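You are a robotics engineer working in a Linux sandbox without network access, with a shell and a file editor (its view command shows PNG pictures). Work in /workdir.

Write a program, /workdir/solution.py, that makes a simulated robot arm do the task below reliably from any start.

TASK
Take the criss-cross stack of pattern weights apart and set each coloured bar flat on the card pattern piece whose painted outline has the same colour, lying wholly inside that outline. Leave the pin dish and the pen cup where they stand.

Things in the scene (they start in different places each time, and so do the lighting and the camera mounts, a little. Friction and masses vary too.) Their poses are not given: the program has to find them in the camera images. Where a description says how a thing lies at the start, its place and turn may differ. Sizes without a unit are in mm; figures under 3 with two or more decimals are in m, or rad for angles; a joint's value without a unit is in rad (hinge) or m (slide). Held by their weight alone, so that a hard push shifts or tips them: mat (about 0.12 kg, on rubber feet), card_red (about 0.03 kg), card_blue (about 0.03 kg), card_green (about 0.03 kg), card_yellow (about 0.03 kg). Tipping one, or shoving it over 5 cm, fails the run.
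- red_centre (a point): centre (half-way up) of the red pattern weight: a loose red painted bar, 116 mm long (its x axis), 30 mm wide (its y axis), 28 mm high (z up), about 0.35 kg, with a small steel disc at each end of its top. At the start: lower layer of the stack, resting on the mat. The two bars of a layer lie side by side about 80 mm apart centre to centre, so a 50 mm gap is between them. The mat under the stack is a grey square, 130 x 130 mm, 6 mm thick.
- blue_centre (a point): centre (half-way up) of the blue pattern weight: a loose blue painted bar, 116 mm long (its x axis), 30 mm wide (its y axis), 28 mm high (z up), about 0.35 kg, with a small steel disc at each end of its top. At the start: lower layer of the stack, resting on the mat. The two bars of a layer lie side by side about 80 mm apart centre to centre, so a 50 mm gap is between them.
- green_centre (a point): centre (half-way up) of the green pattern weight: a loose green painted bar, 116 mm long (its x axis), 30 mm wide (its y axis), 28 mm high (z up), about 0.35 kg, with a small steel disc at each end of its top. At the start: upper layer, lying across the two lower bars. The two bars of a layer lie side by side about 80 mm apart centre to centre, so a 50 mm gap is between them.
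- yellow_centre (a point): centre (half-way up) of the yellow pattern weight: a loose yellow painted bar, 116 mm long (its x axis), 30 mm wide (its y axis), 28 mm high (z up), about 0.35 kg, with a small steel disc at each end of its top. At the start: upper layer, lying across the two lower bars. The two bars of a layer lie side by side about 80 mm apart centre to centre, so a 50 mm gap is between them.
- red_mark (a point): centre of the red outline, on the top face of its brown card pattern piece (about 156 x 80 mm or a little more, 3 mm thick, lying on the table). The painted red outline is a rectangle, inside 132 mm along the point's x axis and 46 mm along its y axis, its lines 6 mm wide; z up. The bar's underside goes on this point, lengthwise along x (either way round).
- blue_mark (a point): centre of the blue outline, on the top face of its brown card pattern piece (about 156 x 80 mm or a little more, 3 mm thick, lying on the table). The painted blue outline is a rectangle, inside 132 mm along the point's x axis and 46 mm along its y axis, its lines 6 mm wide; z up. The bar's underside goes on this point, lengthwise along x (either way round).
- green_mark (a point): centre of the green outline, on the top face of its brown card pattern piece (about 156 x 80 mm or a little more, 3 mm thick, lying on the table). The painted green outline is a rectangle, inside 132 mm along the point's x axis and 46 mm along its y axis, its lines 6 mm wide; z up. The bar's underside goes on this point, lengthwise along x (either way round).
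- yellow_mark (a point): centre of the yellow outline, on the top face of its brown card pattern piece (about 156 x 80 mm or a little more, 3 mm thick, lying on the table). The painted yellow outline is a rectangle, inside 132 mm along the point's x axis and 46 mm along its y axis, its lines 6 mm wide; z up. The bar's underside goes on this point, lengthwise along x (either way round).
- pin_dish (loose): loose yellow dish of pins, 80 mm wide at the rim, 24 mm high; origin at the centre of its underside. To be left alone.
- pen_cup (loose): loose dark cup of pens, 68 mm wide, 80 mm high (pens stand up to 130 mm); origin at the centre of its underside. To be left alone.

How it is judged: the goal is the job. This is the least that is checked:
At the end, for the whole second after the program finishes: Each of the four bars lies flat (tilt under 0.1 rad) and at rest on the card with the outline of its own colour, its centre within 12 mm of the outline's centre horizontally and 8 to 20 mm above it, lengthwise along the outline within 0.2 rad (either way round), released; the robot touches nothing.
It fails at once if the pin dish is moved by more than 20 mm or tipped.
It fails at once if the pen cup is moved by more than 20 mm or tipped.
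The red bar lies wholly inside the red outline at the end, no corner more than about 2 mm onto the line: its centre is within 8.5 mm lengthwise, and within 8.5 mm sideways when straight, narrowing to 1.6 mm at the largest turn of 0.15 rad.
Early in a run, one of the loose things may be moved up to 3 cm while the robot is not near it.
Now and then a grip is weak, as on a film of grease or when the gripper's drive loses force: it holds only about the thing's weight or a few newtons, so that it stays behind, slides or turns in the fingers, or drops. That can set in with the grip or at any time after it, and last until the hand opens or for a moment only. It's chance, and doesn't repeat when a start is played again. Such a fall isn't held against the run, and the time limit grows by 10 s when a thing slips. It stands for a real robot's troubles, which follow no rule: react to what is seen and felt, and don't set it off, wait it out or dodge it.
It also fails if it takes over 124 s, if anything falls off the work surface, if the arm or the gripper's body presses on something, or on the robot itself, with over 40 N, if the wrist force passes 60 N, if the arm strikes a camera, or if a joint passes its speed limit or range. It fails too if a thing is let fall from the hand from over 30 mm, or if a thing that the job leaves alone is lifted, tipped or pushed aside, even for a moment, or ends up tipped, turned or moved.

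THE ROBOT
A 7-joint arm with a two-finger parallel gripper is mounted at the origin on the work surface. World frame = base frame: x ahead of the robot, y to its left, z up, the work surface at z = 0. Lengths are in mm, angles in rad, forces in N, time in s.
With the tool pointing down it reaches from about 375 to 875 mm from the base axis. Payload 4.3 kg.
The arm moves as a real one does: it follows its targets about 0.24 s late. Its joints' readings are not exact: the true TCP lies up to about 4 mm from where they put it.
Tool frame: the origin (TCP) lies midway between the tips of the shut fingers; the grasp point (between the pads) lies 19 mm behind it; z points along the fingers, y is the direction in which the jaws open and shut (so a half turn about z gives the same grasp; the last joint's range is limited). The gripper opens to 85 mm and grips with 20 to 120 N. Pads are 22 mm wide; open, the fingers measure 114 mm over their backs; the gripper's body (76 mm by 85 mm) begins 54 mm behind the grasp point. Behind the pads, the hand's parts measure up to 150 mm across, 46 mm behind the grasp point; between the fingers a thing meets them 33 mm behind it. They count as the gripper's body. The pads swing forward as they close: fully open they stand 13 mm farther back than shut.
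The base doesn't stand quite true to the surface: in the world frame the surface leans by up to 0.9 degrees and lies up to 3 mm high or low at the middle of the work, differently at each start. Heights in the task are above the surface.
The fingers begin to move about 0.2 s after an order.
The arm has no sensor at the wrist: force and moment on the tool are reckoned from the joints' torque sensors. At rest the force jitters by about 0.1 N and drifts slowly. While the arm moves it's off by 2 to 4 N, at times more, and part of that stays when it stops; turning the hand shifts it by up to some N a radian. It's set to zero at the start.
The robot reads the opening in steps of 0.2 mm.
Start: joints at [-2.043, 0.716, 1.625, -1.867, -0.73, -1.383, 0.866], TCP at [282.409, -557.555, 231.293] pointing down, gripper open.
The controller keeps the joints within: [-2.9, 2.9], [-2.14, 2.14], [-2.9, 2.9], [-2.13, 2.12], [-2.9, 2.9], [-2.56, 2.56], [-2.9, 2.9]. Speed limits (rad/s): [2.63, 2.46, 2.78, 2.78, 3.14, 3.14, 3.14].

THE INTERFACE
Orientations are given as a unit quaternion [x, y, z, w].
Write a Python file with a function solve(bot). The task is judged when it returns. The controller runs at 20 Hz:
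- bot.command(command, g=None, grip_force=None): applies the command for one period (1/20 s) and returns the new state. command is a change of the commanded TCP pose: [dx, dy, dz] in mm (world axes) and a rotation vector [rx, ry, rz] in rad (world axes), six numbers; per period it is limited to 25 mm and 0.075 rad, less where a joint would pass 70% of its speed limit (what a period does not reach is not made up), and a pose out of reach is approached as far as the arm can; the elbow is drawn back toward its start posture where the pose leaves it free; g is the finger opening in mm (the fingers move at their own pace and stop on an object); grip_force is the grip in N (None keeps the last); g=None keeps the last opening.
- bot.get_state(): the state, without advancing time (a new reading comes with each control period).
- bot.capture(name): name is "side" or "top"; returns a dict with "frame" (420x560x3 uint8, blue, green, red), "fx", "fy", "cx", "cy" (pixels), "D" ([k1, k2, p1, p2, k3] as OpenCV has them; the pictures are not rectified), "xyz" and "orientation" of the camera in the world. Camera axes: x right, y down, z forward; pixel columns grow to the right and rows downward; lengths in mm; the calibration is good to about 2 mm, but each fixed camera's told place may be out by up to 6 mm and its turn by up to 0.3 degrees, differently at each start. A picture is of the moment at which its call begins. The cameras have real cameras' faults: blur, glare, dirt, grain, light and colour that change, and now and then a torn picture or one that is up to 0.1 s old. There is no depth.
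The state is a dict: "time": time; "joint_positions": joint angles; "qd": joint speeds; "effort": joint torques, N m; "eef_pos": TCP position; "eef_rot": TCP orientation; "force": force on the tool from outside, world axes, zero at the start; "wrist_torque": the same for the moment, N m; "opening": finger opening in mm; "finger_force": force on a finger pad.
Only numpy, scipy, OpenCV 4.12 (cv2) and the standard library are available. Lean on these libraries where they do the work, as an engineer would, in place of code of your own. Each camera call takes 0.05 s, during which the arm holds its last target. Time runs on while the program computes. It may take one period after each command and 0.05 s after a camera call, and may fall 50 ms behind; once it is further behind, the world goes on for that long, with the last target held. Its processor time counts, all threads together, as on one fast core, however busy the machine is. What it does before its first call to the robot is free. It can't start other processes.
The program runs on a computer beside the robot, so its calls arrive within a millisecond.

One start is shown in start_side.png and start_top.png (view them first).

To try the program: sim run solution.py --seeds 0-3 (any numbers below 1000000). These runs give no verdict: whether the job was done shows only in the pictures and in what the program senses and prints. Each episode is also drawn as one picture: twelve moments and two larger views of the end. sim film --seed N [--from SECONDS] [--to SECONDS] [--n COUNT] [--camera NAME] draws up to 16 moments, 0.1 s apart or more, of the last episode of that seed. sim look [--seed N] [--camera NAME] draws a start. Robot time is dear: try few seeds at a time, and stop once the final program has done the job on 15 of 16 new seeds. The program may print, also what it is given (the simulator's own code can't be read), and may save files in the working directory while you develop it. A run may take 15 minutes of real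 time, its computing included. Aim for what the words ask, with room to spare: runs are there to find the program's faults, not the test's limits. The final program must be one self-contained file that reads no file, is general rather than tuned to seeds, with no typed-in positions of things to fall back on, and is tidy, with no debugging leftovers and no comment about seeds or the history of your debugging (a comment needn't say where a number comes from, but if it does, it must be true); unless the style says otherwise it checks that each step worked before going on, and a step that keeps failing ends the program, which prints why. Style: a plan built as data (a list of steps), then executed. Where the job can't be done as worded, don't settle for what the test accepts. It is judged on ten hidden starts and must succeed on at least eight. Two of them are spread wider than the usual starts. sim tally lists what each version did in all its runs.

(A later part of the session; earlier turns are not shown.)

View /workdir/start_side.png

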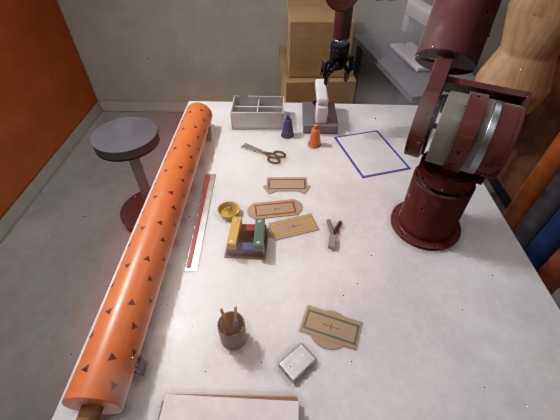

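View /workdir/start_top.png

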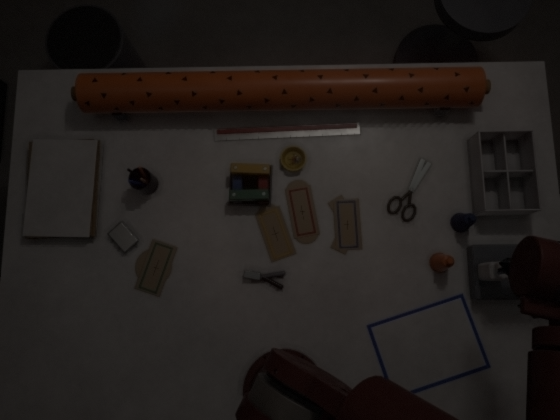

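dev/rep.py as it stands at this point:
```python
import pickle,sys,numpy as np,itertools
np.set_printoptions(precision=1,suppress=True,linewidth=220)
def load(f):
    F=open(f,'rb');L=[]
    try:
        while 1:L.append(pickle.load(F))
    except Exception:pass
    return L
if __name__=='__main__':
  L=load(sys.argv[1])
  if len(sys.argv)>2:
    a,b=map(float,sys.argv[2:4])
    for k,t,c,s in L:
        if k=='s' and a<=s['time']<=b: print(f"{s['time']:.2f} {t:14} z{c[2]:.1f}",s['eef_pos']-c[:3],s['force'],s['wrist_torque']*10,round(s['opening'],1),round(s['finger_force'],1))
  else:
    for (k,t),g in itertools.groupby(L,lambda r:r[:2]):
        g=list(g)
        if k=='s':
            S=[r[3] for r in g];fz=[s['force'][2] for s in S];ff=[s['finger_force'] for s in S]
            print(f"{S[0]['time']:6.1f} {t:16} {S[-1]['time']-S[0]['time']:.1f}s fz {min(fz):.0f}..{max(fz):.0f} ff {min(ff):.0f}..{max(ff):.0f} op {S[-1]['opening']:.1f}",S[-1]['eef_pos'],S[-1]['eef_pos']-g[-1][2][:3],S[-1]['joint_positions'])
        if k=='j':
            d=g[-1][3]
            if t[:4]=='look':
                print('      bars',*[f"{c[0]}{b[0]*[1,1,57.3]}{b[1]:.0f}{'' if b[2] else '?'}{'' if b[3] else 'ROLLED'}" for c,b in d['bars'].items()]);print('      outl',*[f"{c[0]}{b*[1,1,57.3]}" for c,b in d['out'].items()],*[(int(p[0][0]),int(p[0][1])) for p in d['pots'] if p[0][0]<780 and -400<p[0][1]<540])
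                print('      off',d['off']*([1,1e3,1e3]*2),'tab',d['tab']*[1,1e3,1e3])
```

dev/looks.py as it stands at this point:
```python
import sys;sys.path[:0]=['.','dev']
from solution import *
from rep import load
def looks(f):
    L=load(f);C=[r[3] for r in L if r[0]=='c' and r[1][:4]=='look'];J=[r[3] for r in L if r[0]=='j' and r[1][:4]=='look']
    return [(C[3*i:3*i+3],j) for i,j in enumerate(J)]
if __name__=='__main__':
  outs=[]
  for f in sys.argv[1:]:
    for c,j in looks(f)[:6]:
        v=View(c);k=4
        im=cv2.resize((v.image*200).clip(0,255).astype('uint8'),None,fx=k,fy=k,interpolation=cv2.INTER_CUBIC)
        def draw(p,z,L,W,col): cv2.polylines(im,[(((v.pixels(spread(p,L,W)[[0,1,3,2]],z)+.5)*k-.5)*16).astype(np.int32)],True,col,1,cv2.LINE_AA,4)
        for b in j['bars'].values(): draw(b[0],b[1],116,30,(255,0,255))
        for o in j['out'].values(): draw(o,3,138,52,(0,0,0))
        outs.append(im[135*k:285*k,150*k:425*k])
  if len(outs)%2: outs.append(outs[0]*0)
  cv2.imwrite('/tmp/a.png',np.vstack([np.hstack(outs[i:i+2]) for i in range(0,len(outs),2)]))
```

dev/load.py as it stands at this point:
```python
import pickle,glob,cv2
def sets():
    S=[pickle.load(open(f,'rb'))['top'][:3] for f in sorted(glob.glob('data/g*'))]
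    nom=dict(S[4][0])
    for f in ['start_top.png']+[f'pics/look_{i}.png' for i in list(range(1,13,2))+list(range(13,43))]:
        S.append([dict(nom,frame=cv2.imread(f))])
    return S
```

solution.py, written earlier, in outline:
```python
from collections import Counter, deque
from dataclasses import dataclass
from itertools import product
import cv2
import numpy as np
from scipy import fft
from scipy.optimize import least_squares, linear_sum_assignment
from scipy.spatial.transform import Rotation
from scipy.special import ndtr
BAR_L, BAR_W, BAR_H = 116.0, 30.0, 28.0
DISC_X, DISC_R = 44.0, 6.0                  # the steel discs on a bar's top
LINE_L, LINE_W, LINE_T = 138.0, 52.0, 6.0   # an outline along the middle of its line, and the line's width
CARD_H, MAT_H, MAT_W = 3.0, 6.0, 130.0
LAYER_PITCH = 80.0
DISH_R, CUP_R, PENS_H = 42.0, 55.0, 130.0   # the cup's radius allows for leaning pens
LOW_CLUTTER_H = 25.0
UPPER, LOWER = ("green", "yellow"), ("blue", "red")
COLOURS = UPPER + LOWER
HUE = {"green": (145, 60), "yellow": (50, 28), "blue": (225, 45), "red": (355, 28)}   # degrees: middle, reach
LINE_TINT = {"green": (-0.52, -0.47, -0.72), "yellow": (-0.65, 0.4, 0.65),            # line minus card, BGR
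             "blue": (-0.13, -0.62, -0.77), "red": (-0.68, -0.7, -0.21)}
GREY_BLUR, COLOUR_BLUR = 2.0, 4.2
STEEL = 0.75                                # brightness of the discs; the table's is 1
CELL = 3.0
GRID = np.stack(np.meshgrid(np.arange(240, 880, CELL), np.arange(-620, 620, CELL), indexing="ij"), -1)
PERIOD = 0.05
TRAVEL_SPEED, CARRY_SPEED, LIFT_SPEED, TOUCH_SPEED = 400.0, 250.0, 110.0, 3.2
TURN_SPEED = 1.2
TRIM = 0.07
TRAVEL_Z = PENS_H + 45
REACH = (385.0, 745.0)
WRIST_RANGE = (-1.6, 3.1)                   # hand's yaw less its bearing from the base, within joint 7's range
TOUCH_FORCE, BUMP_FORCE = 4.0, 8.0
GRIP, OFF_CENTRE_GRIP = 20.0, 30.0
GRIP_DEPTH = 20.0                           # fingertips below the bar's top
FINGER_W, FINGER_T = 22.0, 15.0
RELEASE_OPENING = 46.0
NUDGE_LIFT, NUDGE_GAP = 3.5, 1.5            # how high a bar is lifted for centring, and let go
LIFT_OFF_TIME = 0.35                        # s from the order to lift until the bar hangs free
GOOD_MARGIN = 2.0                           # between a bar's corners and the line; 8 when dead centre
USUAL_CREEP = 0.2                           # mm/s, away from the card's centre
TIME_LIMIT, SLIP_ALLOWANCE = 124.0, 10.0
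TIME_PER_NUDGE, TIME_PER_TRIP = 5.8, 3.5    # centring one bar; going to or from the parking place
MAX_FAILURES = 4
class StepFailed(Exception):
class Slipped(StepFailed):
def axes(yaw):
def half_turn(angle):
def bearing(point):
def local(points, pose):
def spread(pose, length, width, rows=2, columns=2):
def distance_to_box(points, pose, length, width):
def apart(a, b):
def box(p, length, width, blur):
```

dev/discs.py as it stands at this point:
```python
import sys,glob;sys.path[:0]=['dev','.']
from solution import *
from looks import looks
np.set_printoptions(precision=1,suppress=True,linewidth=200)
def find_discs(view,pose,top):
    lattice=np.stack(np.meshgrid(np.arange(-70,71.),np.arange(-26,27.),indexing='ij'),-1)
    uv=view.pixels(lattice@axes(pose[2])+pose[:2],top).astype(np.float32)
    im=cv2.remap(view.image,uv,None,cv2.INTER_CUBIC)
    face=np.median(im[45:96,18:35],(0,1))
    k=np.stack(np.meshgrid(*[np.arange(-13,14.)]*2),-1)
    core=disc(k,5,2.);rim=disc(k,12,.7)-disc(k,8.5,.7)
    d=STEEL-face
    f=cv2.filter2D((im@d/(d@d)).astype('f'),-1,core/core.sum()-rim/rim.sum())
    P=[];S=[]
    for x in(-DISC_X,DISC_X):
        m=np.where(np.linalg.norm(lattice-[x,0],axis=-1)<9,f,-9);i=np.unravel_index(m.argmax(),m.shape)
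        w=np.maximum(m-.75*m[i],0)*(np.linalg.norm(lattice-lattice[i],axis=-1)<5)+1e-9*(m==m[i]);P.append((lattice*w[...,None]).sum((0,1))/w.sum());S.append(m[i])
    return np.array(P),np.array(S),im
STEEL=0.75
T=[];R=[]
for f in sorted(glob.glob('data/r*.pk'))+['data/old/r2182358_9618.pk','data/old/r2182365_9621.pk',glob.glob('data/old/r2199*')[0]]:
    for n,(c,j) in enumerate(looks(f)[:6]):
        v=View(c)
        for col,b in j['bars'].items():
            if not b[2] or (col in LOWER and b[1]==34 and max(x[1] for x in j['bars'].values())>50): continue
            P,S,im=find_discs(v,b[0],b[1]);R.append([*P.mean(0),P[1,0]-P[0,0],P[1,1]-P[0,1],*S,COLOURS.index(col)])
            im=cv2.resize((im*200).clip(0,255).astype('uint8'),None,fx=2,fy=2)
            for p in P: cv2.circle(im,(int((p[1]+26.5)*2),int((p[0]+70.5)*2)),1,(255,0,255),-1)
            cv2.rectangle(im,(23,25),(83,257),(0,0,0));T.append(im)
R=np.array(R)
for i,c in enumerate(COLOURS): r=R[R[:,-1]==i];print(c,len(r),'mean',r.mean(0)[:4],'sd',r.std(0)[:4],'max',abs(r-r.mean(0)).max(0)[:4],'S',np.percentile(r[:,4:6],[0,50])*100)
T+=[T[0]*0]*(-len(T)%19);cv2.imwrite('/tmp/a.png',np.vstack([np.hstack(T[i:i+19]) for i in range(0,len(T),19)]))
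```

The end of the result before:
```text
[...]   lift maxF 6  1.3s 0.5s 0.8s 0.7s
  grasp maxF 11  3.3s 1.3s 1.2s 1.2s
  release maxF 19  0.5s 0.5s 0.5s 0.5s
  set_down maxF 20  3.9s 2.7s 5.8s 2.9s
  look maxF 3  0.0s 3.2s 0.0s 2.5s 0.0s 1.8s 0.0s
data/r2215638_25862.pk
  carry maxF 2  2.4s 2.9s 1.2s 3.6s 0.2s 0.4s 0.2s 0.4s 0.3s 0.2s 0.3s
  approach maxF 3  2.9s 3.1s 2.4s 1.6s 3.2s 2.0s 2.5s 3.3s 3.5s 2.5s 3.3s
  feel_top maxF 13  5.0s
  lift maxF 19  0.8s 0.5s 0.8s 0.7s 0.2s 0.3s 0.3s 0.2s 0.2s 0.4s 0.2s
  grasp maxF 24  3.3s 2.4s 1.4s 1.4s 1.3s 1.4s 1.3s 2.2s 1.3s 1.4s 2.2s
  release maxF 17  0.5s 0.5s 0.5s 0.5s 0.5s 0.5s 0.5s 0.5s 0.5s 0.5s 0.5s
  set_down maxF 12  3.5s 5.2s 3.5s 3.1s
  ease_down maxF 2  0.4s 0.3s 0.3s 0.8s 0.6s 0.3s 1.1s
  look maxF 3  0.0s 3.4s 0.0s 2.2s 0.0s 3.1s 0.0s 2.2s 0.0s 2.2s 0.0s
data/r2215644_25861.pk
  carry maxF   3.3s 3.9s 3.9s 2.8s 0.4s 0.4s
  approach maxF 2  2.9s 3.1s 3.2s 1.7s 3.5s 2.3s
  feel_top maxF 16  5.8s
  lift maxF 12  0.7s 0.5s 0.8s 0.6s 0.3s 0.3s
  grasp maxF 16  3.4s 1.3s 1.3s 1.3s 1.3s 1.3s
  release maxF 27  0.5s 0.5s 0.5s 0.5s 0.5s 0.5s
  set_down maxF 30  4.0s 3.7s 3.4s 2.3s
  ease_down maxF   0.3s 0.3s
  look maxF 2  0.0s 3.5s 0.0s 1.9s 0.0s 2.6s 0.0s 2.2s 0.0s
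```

```bash
cd /workdir; python3 dev/rep.py data/r2215638_25862.pk | grep -E "bars|outl|off|grasp|ease|set_down|lift|carry" | cut -c1-140 | tail -48;  python3 dev/looks.py data/r2215638_25862.pk
```

View /tmp/a.png

```text
  55.0 lift:red         0.7s fz -5..15 ff 21..23 op 29.6 [608.9 -19.8  53.1] [-1.2  0.2 -4.5] [-0.9  0.9  1.3 -2.1 -1.  -1.1  1.2]
  55.8 carry:red        3.6s fz -5..-1 ff 21..21 op 29.6 [360.1 231.2  59. ] [ 3.8  0.7 -0.6] [ 0.8  0.6 -0.1 -2.1  0.2 -0.5  0.3]
  59.5 set_down:red     3.1s fz -5..12 ff 21..22 op 29.6 [356.3 230.4  13. ] [ 0.  -0.2 -2.6] [ 0.8  0.7 -0.1 -2.1  0.2 -0.4  0.2]
  62.6 release:red      0.5s fz -1..17 ff 0..23 op 45.9 [353.9 229.6  18. ] [ -2.4  -0.9 -17.5] [ 0.8  0.7 -0.1 -2.1  0.2 -0.4  0.2]
      bars g[616.1 267.8   3.8]31 y[ 393.7 -357.5   23.1]31 b[ 652.  -206.2   -9.5]31 r[358.2 229.1  15.9]31
      outl g[606.6 268.1   2.4] y[ 386.4 -361.9   22.3] b[ 649.5 -202.9  -10.1] r[360.9 230.3  15. ] (630, 421) (546, 118)
      off [-2.8 -3.8  2.4  1.7  5.1  0.5] tab [-0.1  3.9 10.8]
  70.5 grasp:red        1.3s fz -1..24 ff 0..23 op 29.6 [354.9 228.8  11.9] [-1.  -1.  -1.3] [ 0.8  0.7 -0.1 -2.1  0.2 -0.3  0.2]
  71.8 lift:red         0.2s fz -2..7 ff 20..21 op 29.6 [356.  229.8  13.1] [ 0.1  0.  -3.5] [ 0.8  0.7 -0.1 -2.1  0.2 -0.3  0.2]
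  72.1 carry:red        0.2s fz -3..-3 ff 20..20 op 29.6 [356.6 230.8  15.9] [-1.7 -0.1 -0.7] [ 0.8  0.7 -0.1 -2.1  0.2 -0.4  0.2]
  72.3 ease_down:red    0.4s fz -4..-2 ff 20..20 op 29.6 [359.  230.6  16. ] [ 0.7 -0.3  1.4] [ 0.8  0.7 -0.1 -2.1  0.2 -0.4  0.3]
  72.8 release:red      0.5s fz -3..0 ff 0..20 op 45.9 [357.3 230.4  16.9] [ -0.9  -0.5 -17.8] [ 0.8  0.7 -0.1 -2.1  0.2 -0.4  0.3]
  75.4 grasp:green      1.4s fz -2..10 ff 0..23 op 29.6 [616.1 270.3  15. ] [1.  0.2 0.4] [ 0.   0.9  0.7 -1.7 -0.7 -0.9  1. ]
  76.8 lift:green       0.3s fz -2..9 ff 16..22 op 29.6 [615.  269.9  16.2] [-0.2 -0.2 -2.3] [-0.   0.9  0.8 -1.7 -0.8 -0.9  1. ]
  77.1 carry:green      0.4s fz -1..2 ff 14..15 op 29.8 [606.9 269.8  16.6] [ 1.6 -0.5 -1.9] [-0.1  0.9  0.9 -1.8 -0.8 -0.9  1.1]
  77.5 ease_down:green  0.3s fz -2..2 ff 13..14 op 29.8 [606.3 270.3  17.8] [ 1.  -0.   1.3] [-0.1  0.9  0.9 -1.8 -0.9 -0.9  1.2]
  77.9 release:green    0.5s fz -1..1 ff 0..15 op 45.9 [604.3 269.8  19.6] [ -1.   -0.5 -16.9] [-0.2  0.9  1.  -1.8 -0.9 -1.   1.2]
  81.1 grasp:blue       1.3s fz -5..2 ff 0..22 op 29.6 [ 653.  -202.7    9.7] [1.6 1.9 0.1] [-1.   1.   1.2 -1.8 -1.1 -1.2  0.8]
  82.4 lift:blue        0.3s fz -6..8 ff 22..24 op 29.6 [ 651.2 -204.8   10.7] [-0.2 -0.2 -2.5] [-1.   1.   1.2 -1.8 -1.1 -1.2  0.8]
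  82.8 carry:blue       0.2s fz -5..-3 ff 22..22 op 29.6 [ 650.1 -203.2   12. ] [ 3.  -2.2 -1.1] [-1.   1.   1.2 -1.8 -1.1 -1.2  0.8]
  83.0 ease_down:blue   0.3s fz -4..-3 ff 22..22 op 29.6 [ 647.6 -201.4   12. ] [ 0.5 -0.4  0.8] [-1.   1.   1.3 -1.8 -1.1 -1.2  0.8]
  83.4 release:blue     0.5s fz -5..2 ff 0..22 op 45.9 [ 647.5 -201.8   14.3] [  0.4  -0.7 -16.9] [-1.   1.   1.3 -1.8 -1.1 -1.2  0.8]
  87.3 grasp:yellow     2.2s fz -1..12 ff 0..21 op 29.6 [ 395.8 -353.5    5.9] [ 1.   1.5 -1.1] [-1.1  0.7  0.6 -2.1 -0.7 -0.5 -0.4]
  89.6 lift:yellow      0.2s fz -3..-2 ff 20..20 op 29.6 [ 396.  -353.5    7.1] [ 1.2  1.4 -3.4] [-1.1  0.7  0.6 -2.1 -0.7 -0.5 -0.4]
  89.8 carry:yellow     0.4s fz -6..-3 ff 20..20 op 29.6 [ 387.7 -358.7   11.4] [2.9 2.  0.9] [-1.1  0.7  0.6 -2.1 -0.7 -0.5 -0.4]
  90.3 ease_down:yellow 0.8s fz -6..-4 ff 20..20 op 29.6 [ 385.5 -361.1    9.7] [ 0.7 -0.4  1.3] [-1.1  0.7  0.5 -2.1 -0.7 -0.5 -0.4]
  91.1 release:yellow   0.5s fz -6..-0 ff 0..20 op 45.9 [ 386.8 -359.9   11.5] [  1.9   0.8 -16.9] [-1.1  0.7  0.5 -2.1 -0.7 -0.5 -0.4]
      bars g[612.1 270.    3.4]31 y[ 391.6 -360.9   22.1]31 b[ 651.7 -205.7   -9.5]31 r[359.8 228.5  15.4]31
      outl g[606.6 268.1   2.4] y[ 386.4 -361.9   22.3] b[ 649.5 -202.9  -10.1] r[360.9 230.3  15. ] (630, 421) (546, 118)
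      off [-2.5 -3.2  2.1  1.9  3.8 -1. ] tab [-0.1  3.9 10.8]
  98.3 grasp:green      1.3s fz -2..4 ff 0..22 op 29.6 [612.2 272.6  14.2] [ 1.3  0.8 -0.3] [-0.3  1.   1.3 -1.9 -1.1 -1.2  1.3]
  99.7 lift:green       0.2s fz -4..-2 ff 21..21 op 29.6 [612.  274.6  15.8] [ 1.1  2.7 -2.2] [-0.3  1.   1.3 -1.9 -1.1 -1.2  1.3]
  99.9 carry:green      0.3s fz -5..-2 ff 21..21 op 29.6 [608.5 270.2  17.2] [ 2.7  0.2 -0.8] [-0.3  1.   1.3 -1.9 -1.1 -1.2  1.3]
 100.3 ease_down:green  0.6s fz -5..-2 ff 21..21 op 29.6 [606.7 270.3  17.7] [0.8 0.3 1.7] [-0.3  1.   1.3 -1.9 -1.1 -1.2  1.3]
 100.9 release:green    0.5s fz -2..1 ff 0..21 op 45.9 [607.8 272.2  19.7] [  1.9   2.2 -16.3] [-0.3  1.   1.3 -1.9 -1.1 -1.2  1.3]
 104.1 grasp:blue       1.4s fz -2..22 ff 0..24 op 29.6 [ 652.2 -202.9    9.3] [ 1.6  0.7 -0.3] [-1.   1.1  1.3 -1.8 -1.1 -1.2  0.8]
 105.5 lift:blue        0.4s fz -5..19 ff 20..23 op 29.6 [ 652.6 -202.6   10.7] [ 2.   1.  -2.4] [-1.   1.1  1.3 -1.8 -1.1 -1.2  0.8]
 105.9 carry:blue       0.2s fz -5..-3 ff 20..20 op 29.6 [ 651.2 -200.3   13.6] [3.5 0.5 0.5] [-1.   1.1  1.3 -1.8 -1.1 -1.2  0.8]
 106.2 ease_down:blue   0.3s fz -5..-3 ff 20..20 op 29.6 [ 648.4 -201.    13.6] [ 0.7 -0.3  2.5] [-1.   1.1  1.3 -1.8 -1.1 -1.2  0.8]
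 106.6 release:blue     0.5s fz -4..1 ff 0..20 op 45.9 [ 650.  -199.5   14.6] [  2.3   1.2 -16.5] [-1.   1.1  1.3 -1.8 -1.1 -1.2  0.8]
 110.6 grasp:yellow     2.2s fz -1..9 ff 0..21 op 29.6 [ 393.  -356.7    5.8] [ 1.   1.3 -1.1] [-1.1  0.7  0.6 -2.1 -0.7 -0.5 -0.4]
 112.8 lift:yellow      0.2s fz -5..-5 ff 20..20 op 29.6 [ 393.1 -356.6    7. ] [ 1.2  1.5 -3.4] [-1.1  0.7  0.6 -2.1 -0.7 -0.5 -0.4]
 113.0 carry:yellow     0.3s fz -5..-3 ff 20..20 op 29.6 [ 388.3 -357.8   11.2] [3.2 2.  0.8] [-1.1  0.7  0.6 -2.1 -0.7 -0.5 -0.4]
 113.4 ease_down:yellow 1.1s fz -7..-4 ff 20..20 op 29.6 [ 386.7 -358.9    9.1] [1.6 0.9 0.7] [-1.1  0.7  0.5 -2.1 -0.7 -0.5 -0.4]
 114.5 release:yellow   0.5s fz -5..-0 ff 0..20 op 45.9 [ 387.  -358.9   11.4] [  1.9   0.9 -17. ] [-1.1  0.7  0.5 -2.1 -0.7 -0.5 -0.4]
      bars g[609.3 270.    2.8]31 y[ 391.  -359.5   22.5]31 b[ 653.2 -206.4  -10.6]31 r[357.9 228.   15.3]31
      outl g[606.6 268.1   2.4] y[ 386.4 -361.9   22.3] b[ 649.5 -202.9  -10.1] r[360.9 230.3  15. ] (630, 421) (546, 118)
      off [-1.7 -2.7  1.7  2.2  5.3 -2. ] tab [-0.1  3.9 10.8]
```

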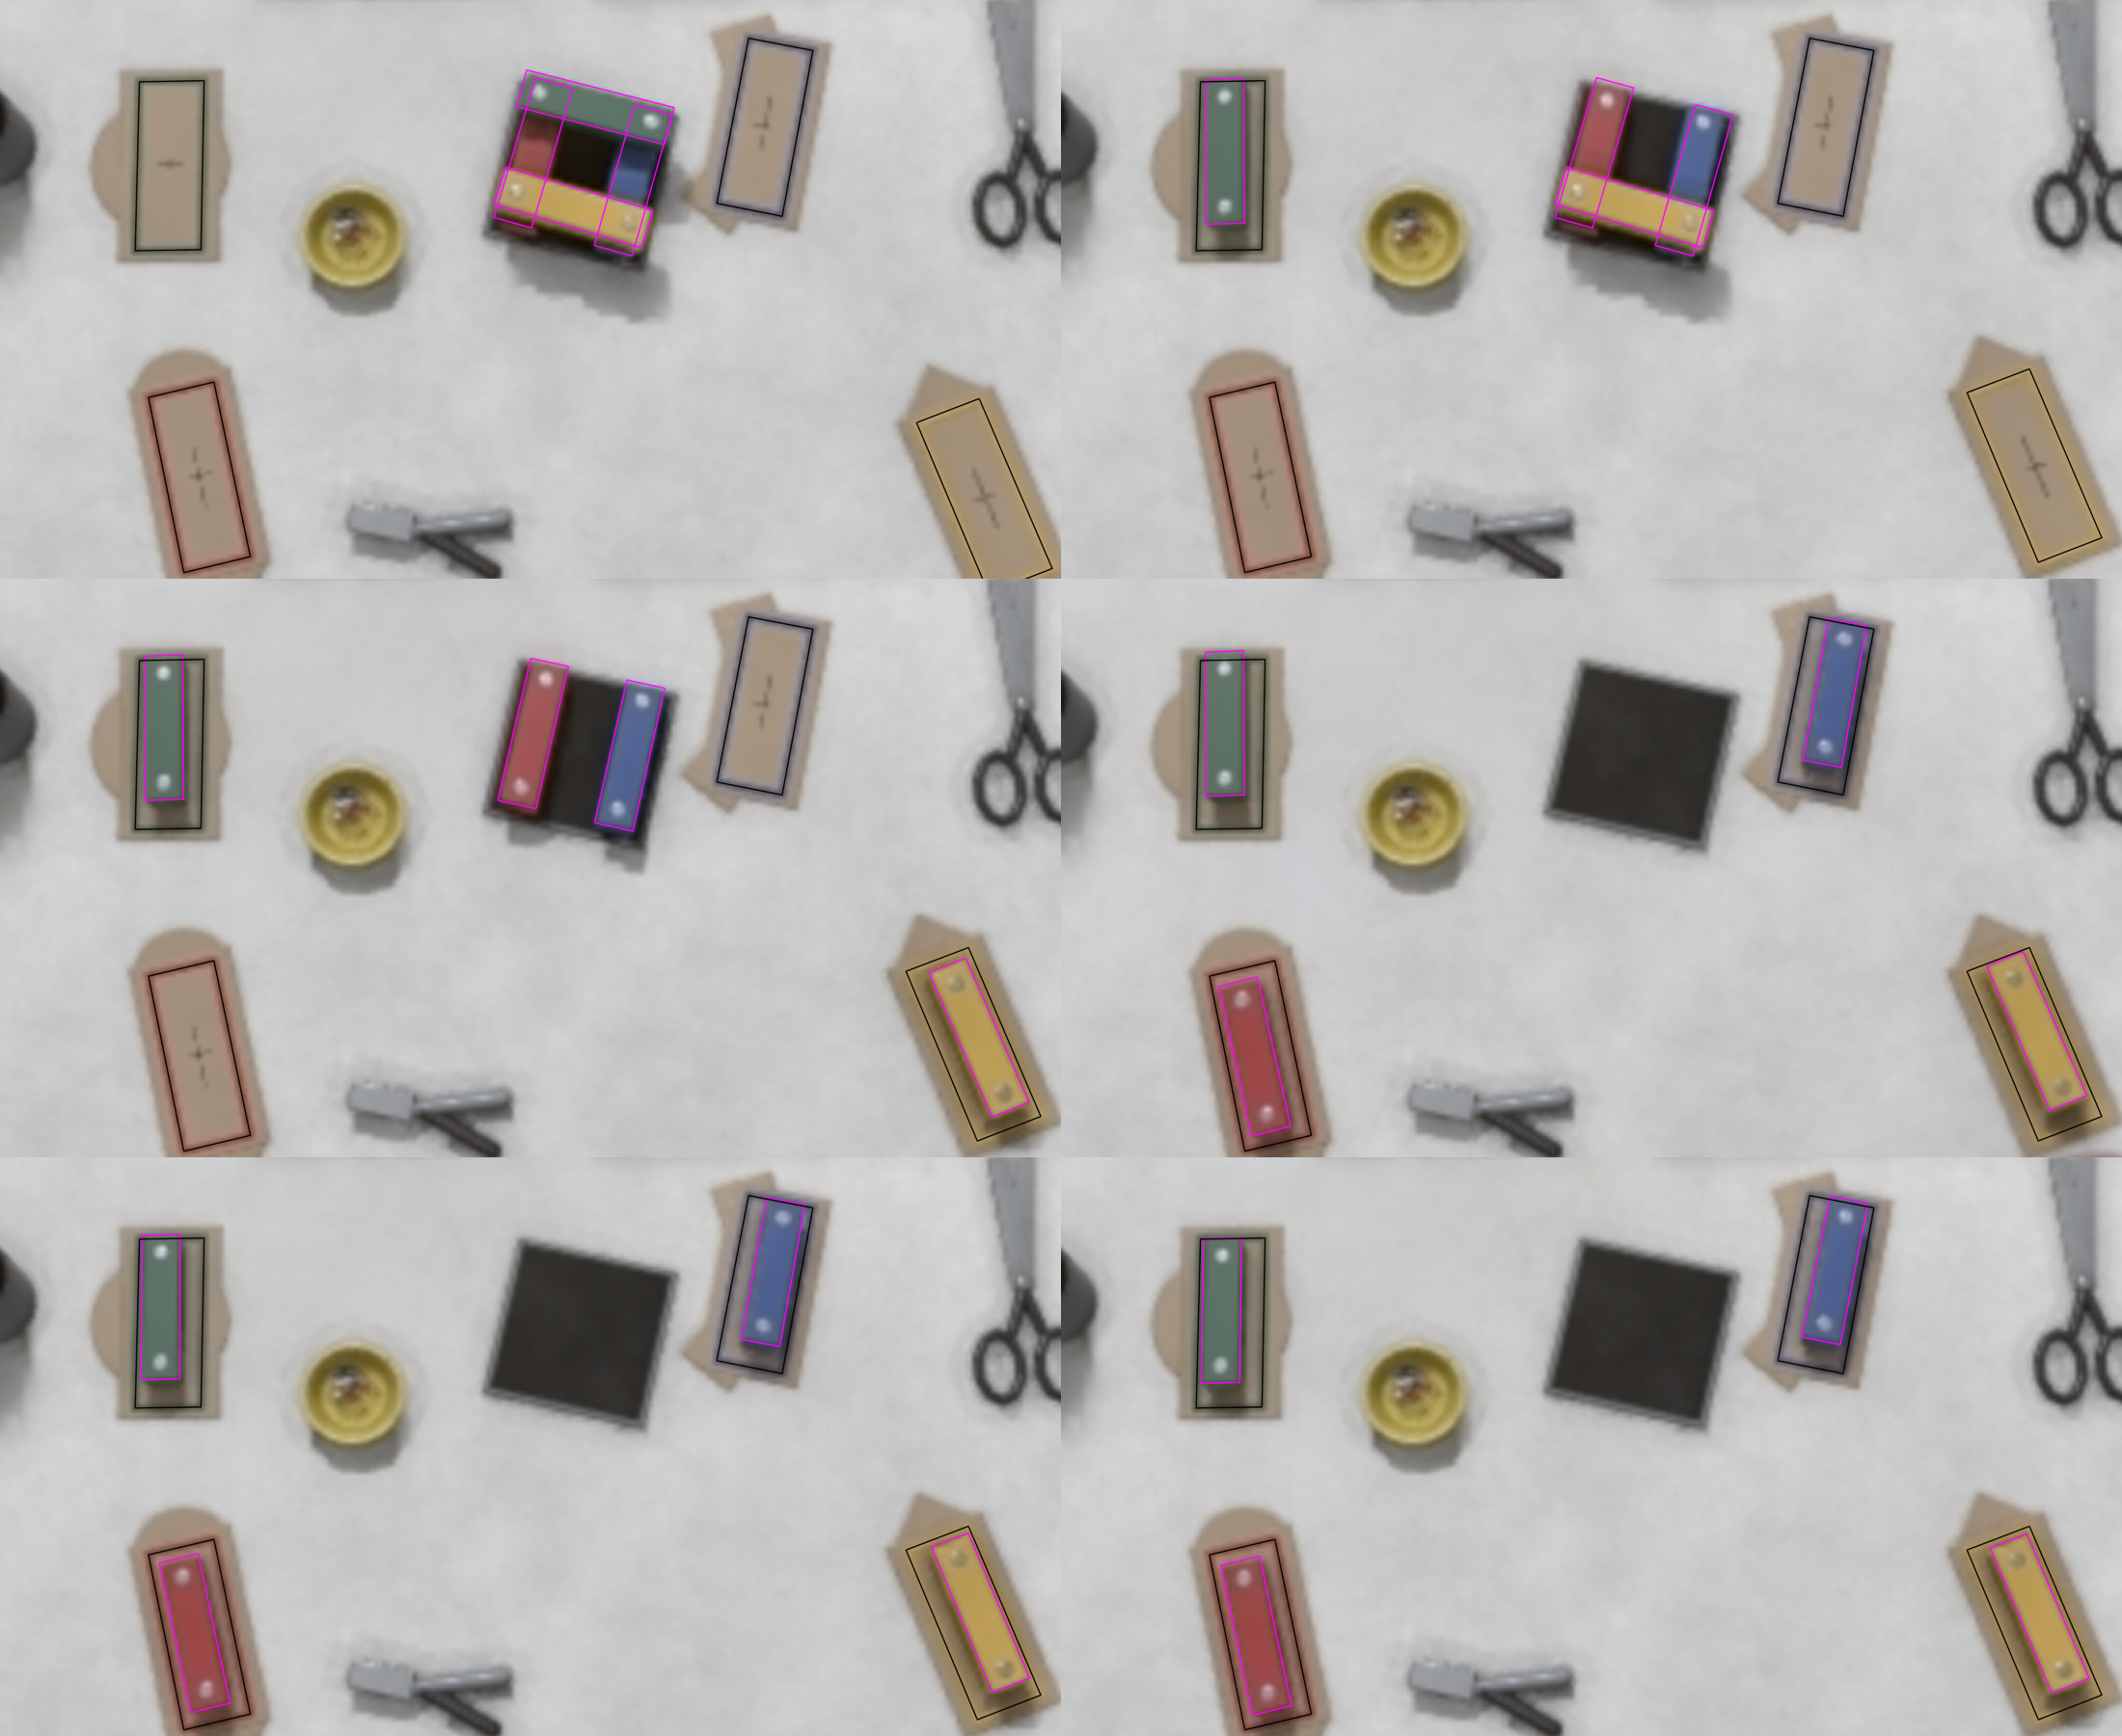

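```bash
cd /workdir; OMP_NUM_THREADS=1 python3 - <<'E'
import sys,glob,itertools;sys.path[:0]=['dev','.']
from solution import *
from rep import load
from looks import looks
np.set_printoptions(precision=1,suppress=True,linewidth=200)
ims=[]
for f in sorted(glob.glob('data/old/r2208*')+glob.glob('data/r*.pk')):
    L=load(f);LK=looks(f);n=-1;prev={};moves={};last=None
    for r in L:
        if r[0]=='s':
            last=r[3];st,c=r[1].split(':')
            if st=='grasp': moves[c]=[r[3]['eef_pos'][:2],r[3]['time']]
            if st=='release' and r[3]['opening']<31: moves[c][2:]=[r[3]['eef_pos'][:2],r[3]['time']]
        if r[0]=='j':
            n+=1;v=View(LK[n][0]);t=r[2]
            if last['joint_positions'][0]>-1.55: 
                im=(v.plan(31)*200).clip(0,255).astype('uint8')[::-1,::-1].copy();cv2.putText(im,str(last['joint_positions'][:3]),(5,40),0,.6,(0,0,0),2);ims.append(im)
            for c,b in r[3]['bars'].items():
                if b[1]!=31: continue
                o=r[3]['out'][c];d=local(fit_bar(v,c,b[0],31)[0][:2],o)[0]
                if c in prev and len(moves.get(c,[]))==4:
                    p,t1,q,t2=moves[c];sh=(q-p)@axes(o[2])[0];d0,t0=prev[c]
                    pre=d0+.17*np.sign(d0)*(t1-t0)+sh
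                    print(f[-14:],c,f'd0 {d0:.1f} shift {sh:.1f} expect {pre:.1f} seen {d:.1f} after {t-t2:.0f}s  undershoot {-np.sign(sh)*(d-.15*np.sign(d)*(t-t2)-pre):.1f}')
                prev[c]=(d,t)
            moves={}
ims+=[ims[0]*0]*(-len(ims)%4);cv2.imwrite('/tmp/a.png',np.vstack([np.hstack(ims[i:i+4]) for i in range(0,len(ims),4)]))
E
```

View /tmp/a.png

```text
08275_20673.pk yellow d0 -3.7 shift 7.2 expect 1.8 seen 3.1 after 12s  undershoot 0.6
08275_20673.pk blue d0 6.7 shift -8.4 expect -0.9 seen 0.9 after 18s  undershoot -0.8
08275_20673.pk green d0 -6.0 shift 6.3 expect -0.4 seen 1.2 after 9s  undershoot -0.2
08275_20673.pk red d0 7.1 shift -10.1 expect -1.4 seen -1.2 after 3s  undershoot 0.6
08276_20676.pk yellow d0 5.5 shift -10.7 expect -4.5 seen -5.1 after 14s  undershoot 1.6
08276_20676.pk blue d0 2.3 shift -5.9 expect -2.1 seen -3.0 after 9s  undershoot 0.4
08276_20676.pk red d0 -6.2 shift 8.4 expect -0.3 seen -0.4 after 3s  undershoot -0.4
08276_20676.pk green d0 4.7 shift -6.6 expect -1.0 seen -0.8 after 17s  undershoot 2.7
08276_20676.pk yellow d0 -5.1 shift 11.1 expect 3.9 seen 4.9 after 9s  undershoot 0.4
08276_20676.pk blue d0 -3.0 shift 7.3 expect 1.3 seen 1.4 after 3s  undershoot 0.4
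08277_20675.pk green d0 -6.0 shift 5.8 expect -2.1 seen -2.3 after 17s  undershoot -2.2
08277_20675.pk yellow d0 -10.5 shift 13.1 expect 1.8 seen 4.9 after 23s  undershoot 0.3
08277_20675.pk blue d0 -4.8 shift 9.1 expect 1.1 seen 2.8 after 8s  undershoot -0.5
08277_20675.pk red d0 -4.9 shift 11.6 expect 2.5 seen 2.1 after 3s  undershoot 0.8
08277_20675.pk yellow d0 4.9 shift -6.0 expect -0.3 seen -1.8 after 15s  undershoot 0.7
08277_20675.pk blue d0 2.8 shift -14.3 expect -9.7 seen -12.3 after 9s  undershoot -1.3
08277_20675.pk red d0 2.1 shift -7.6 expect -2.7 seen -2.9 after 3s  undershoot 0.2
15638_25862.pk green d0 9.5 shift -11.0 expect 0.1 seen 5.6 after 17s  undershoot 3.0
15638_25862.pk yellow d0 8.4 shift -11.5 expect 0.6 seen 5.1 after 4s  undershoot 4.0
15638_25862.pk blue d0 3.1 shift -4.9 expect 0.8 seen 2.6 after 11s  undershoot 0.2
15638_25862.pk red d0 -2.9 shift 3.1 expect -0.6 seen -1.5 after 22s  undershoot -2.4
15638_25862.pk green d0 5.6 shift -5.2 expect 1.2 seen 2.8 after 17s  undershoot -1.0
15638_25862.pk yellow d0 5.1 shift -6.7 expect 1.5 seen 5.1 after 3s  undershoot 3.1
15638_25862.pk blue d0 2.6 shift -3.4 expect 1.0 seen 4.3 after 11s  undershoot 1.5
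15644_25861.pk green d0 -8.4 shift 7.7 expect -1.6 seen -4.0 after 9s  undershoot 1.1
15644_25861.pk blue d0 -2.6 shift 6.3 expect 2.0 seen 2.4 after 3s  undershoot 0.1
```

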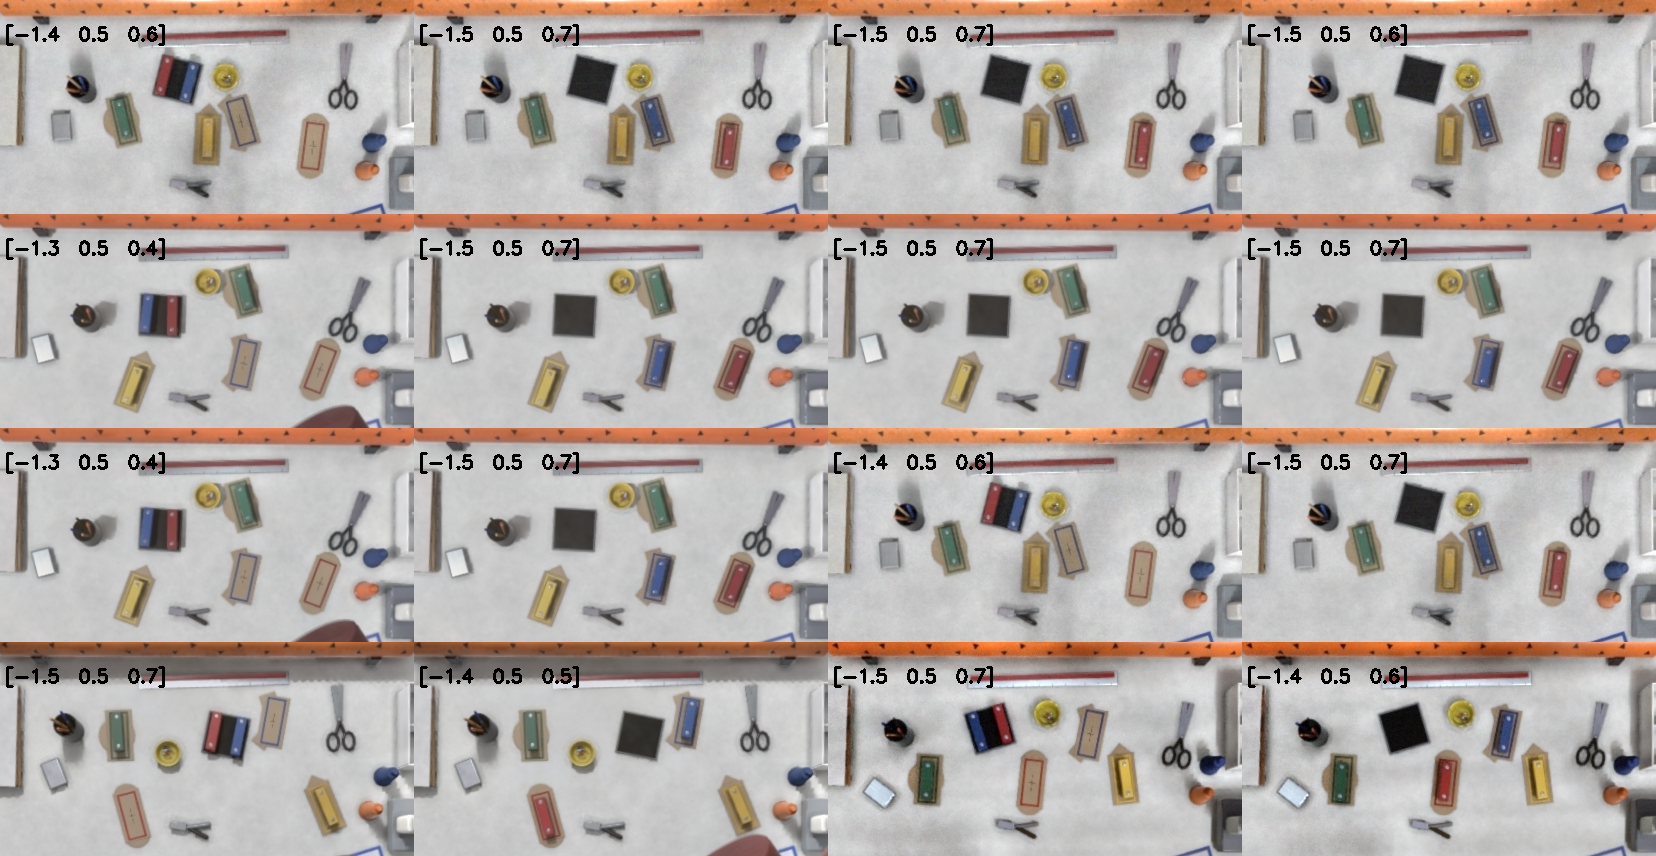

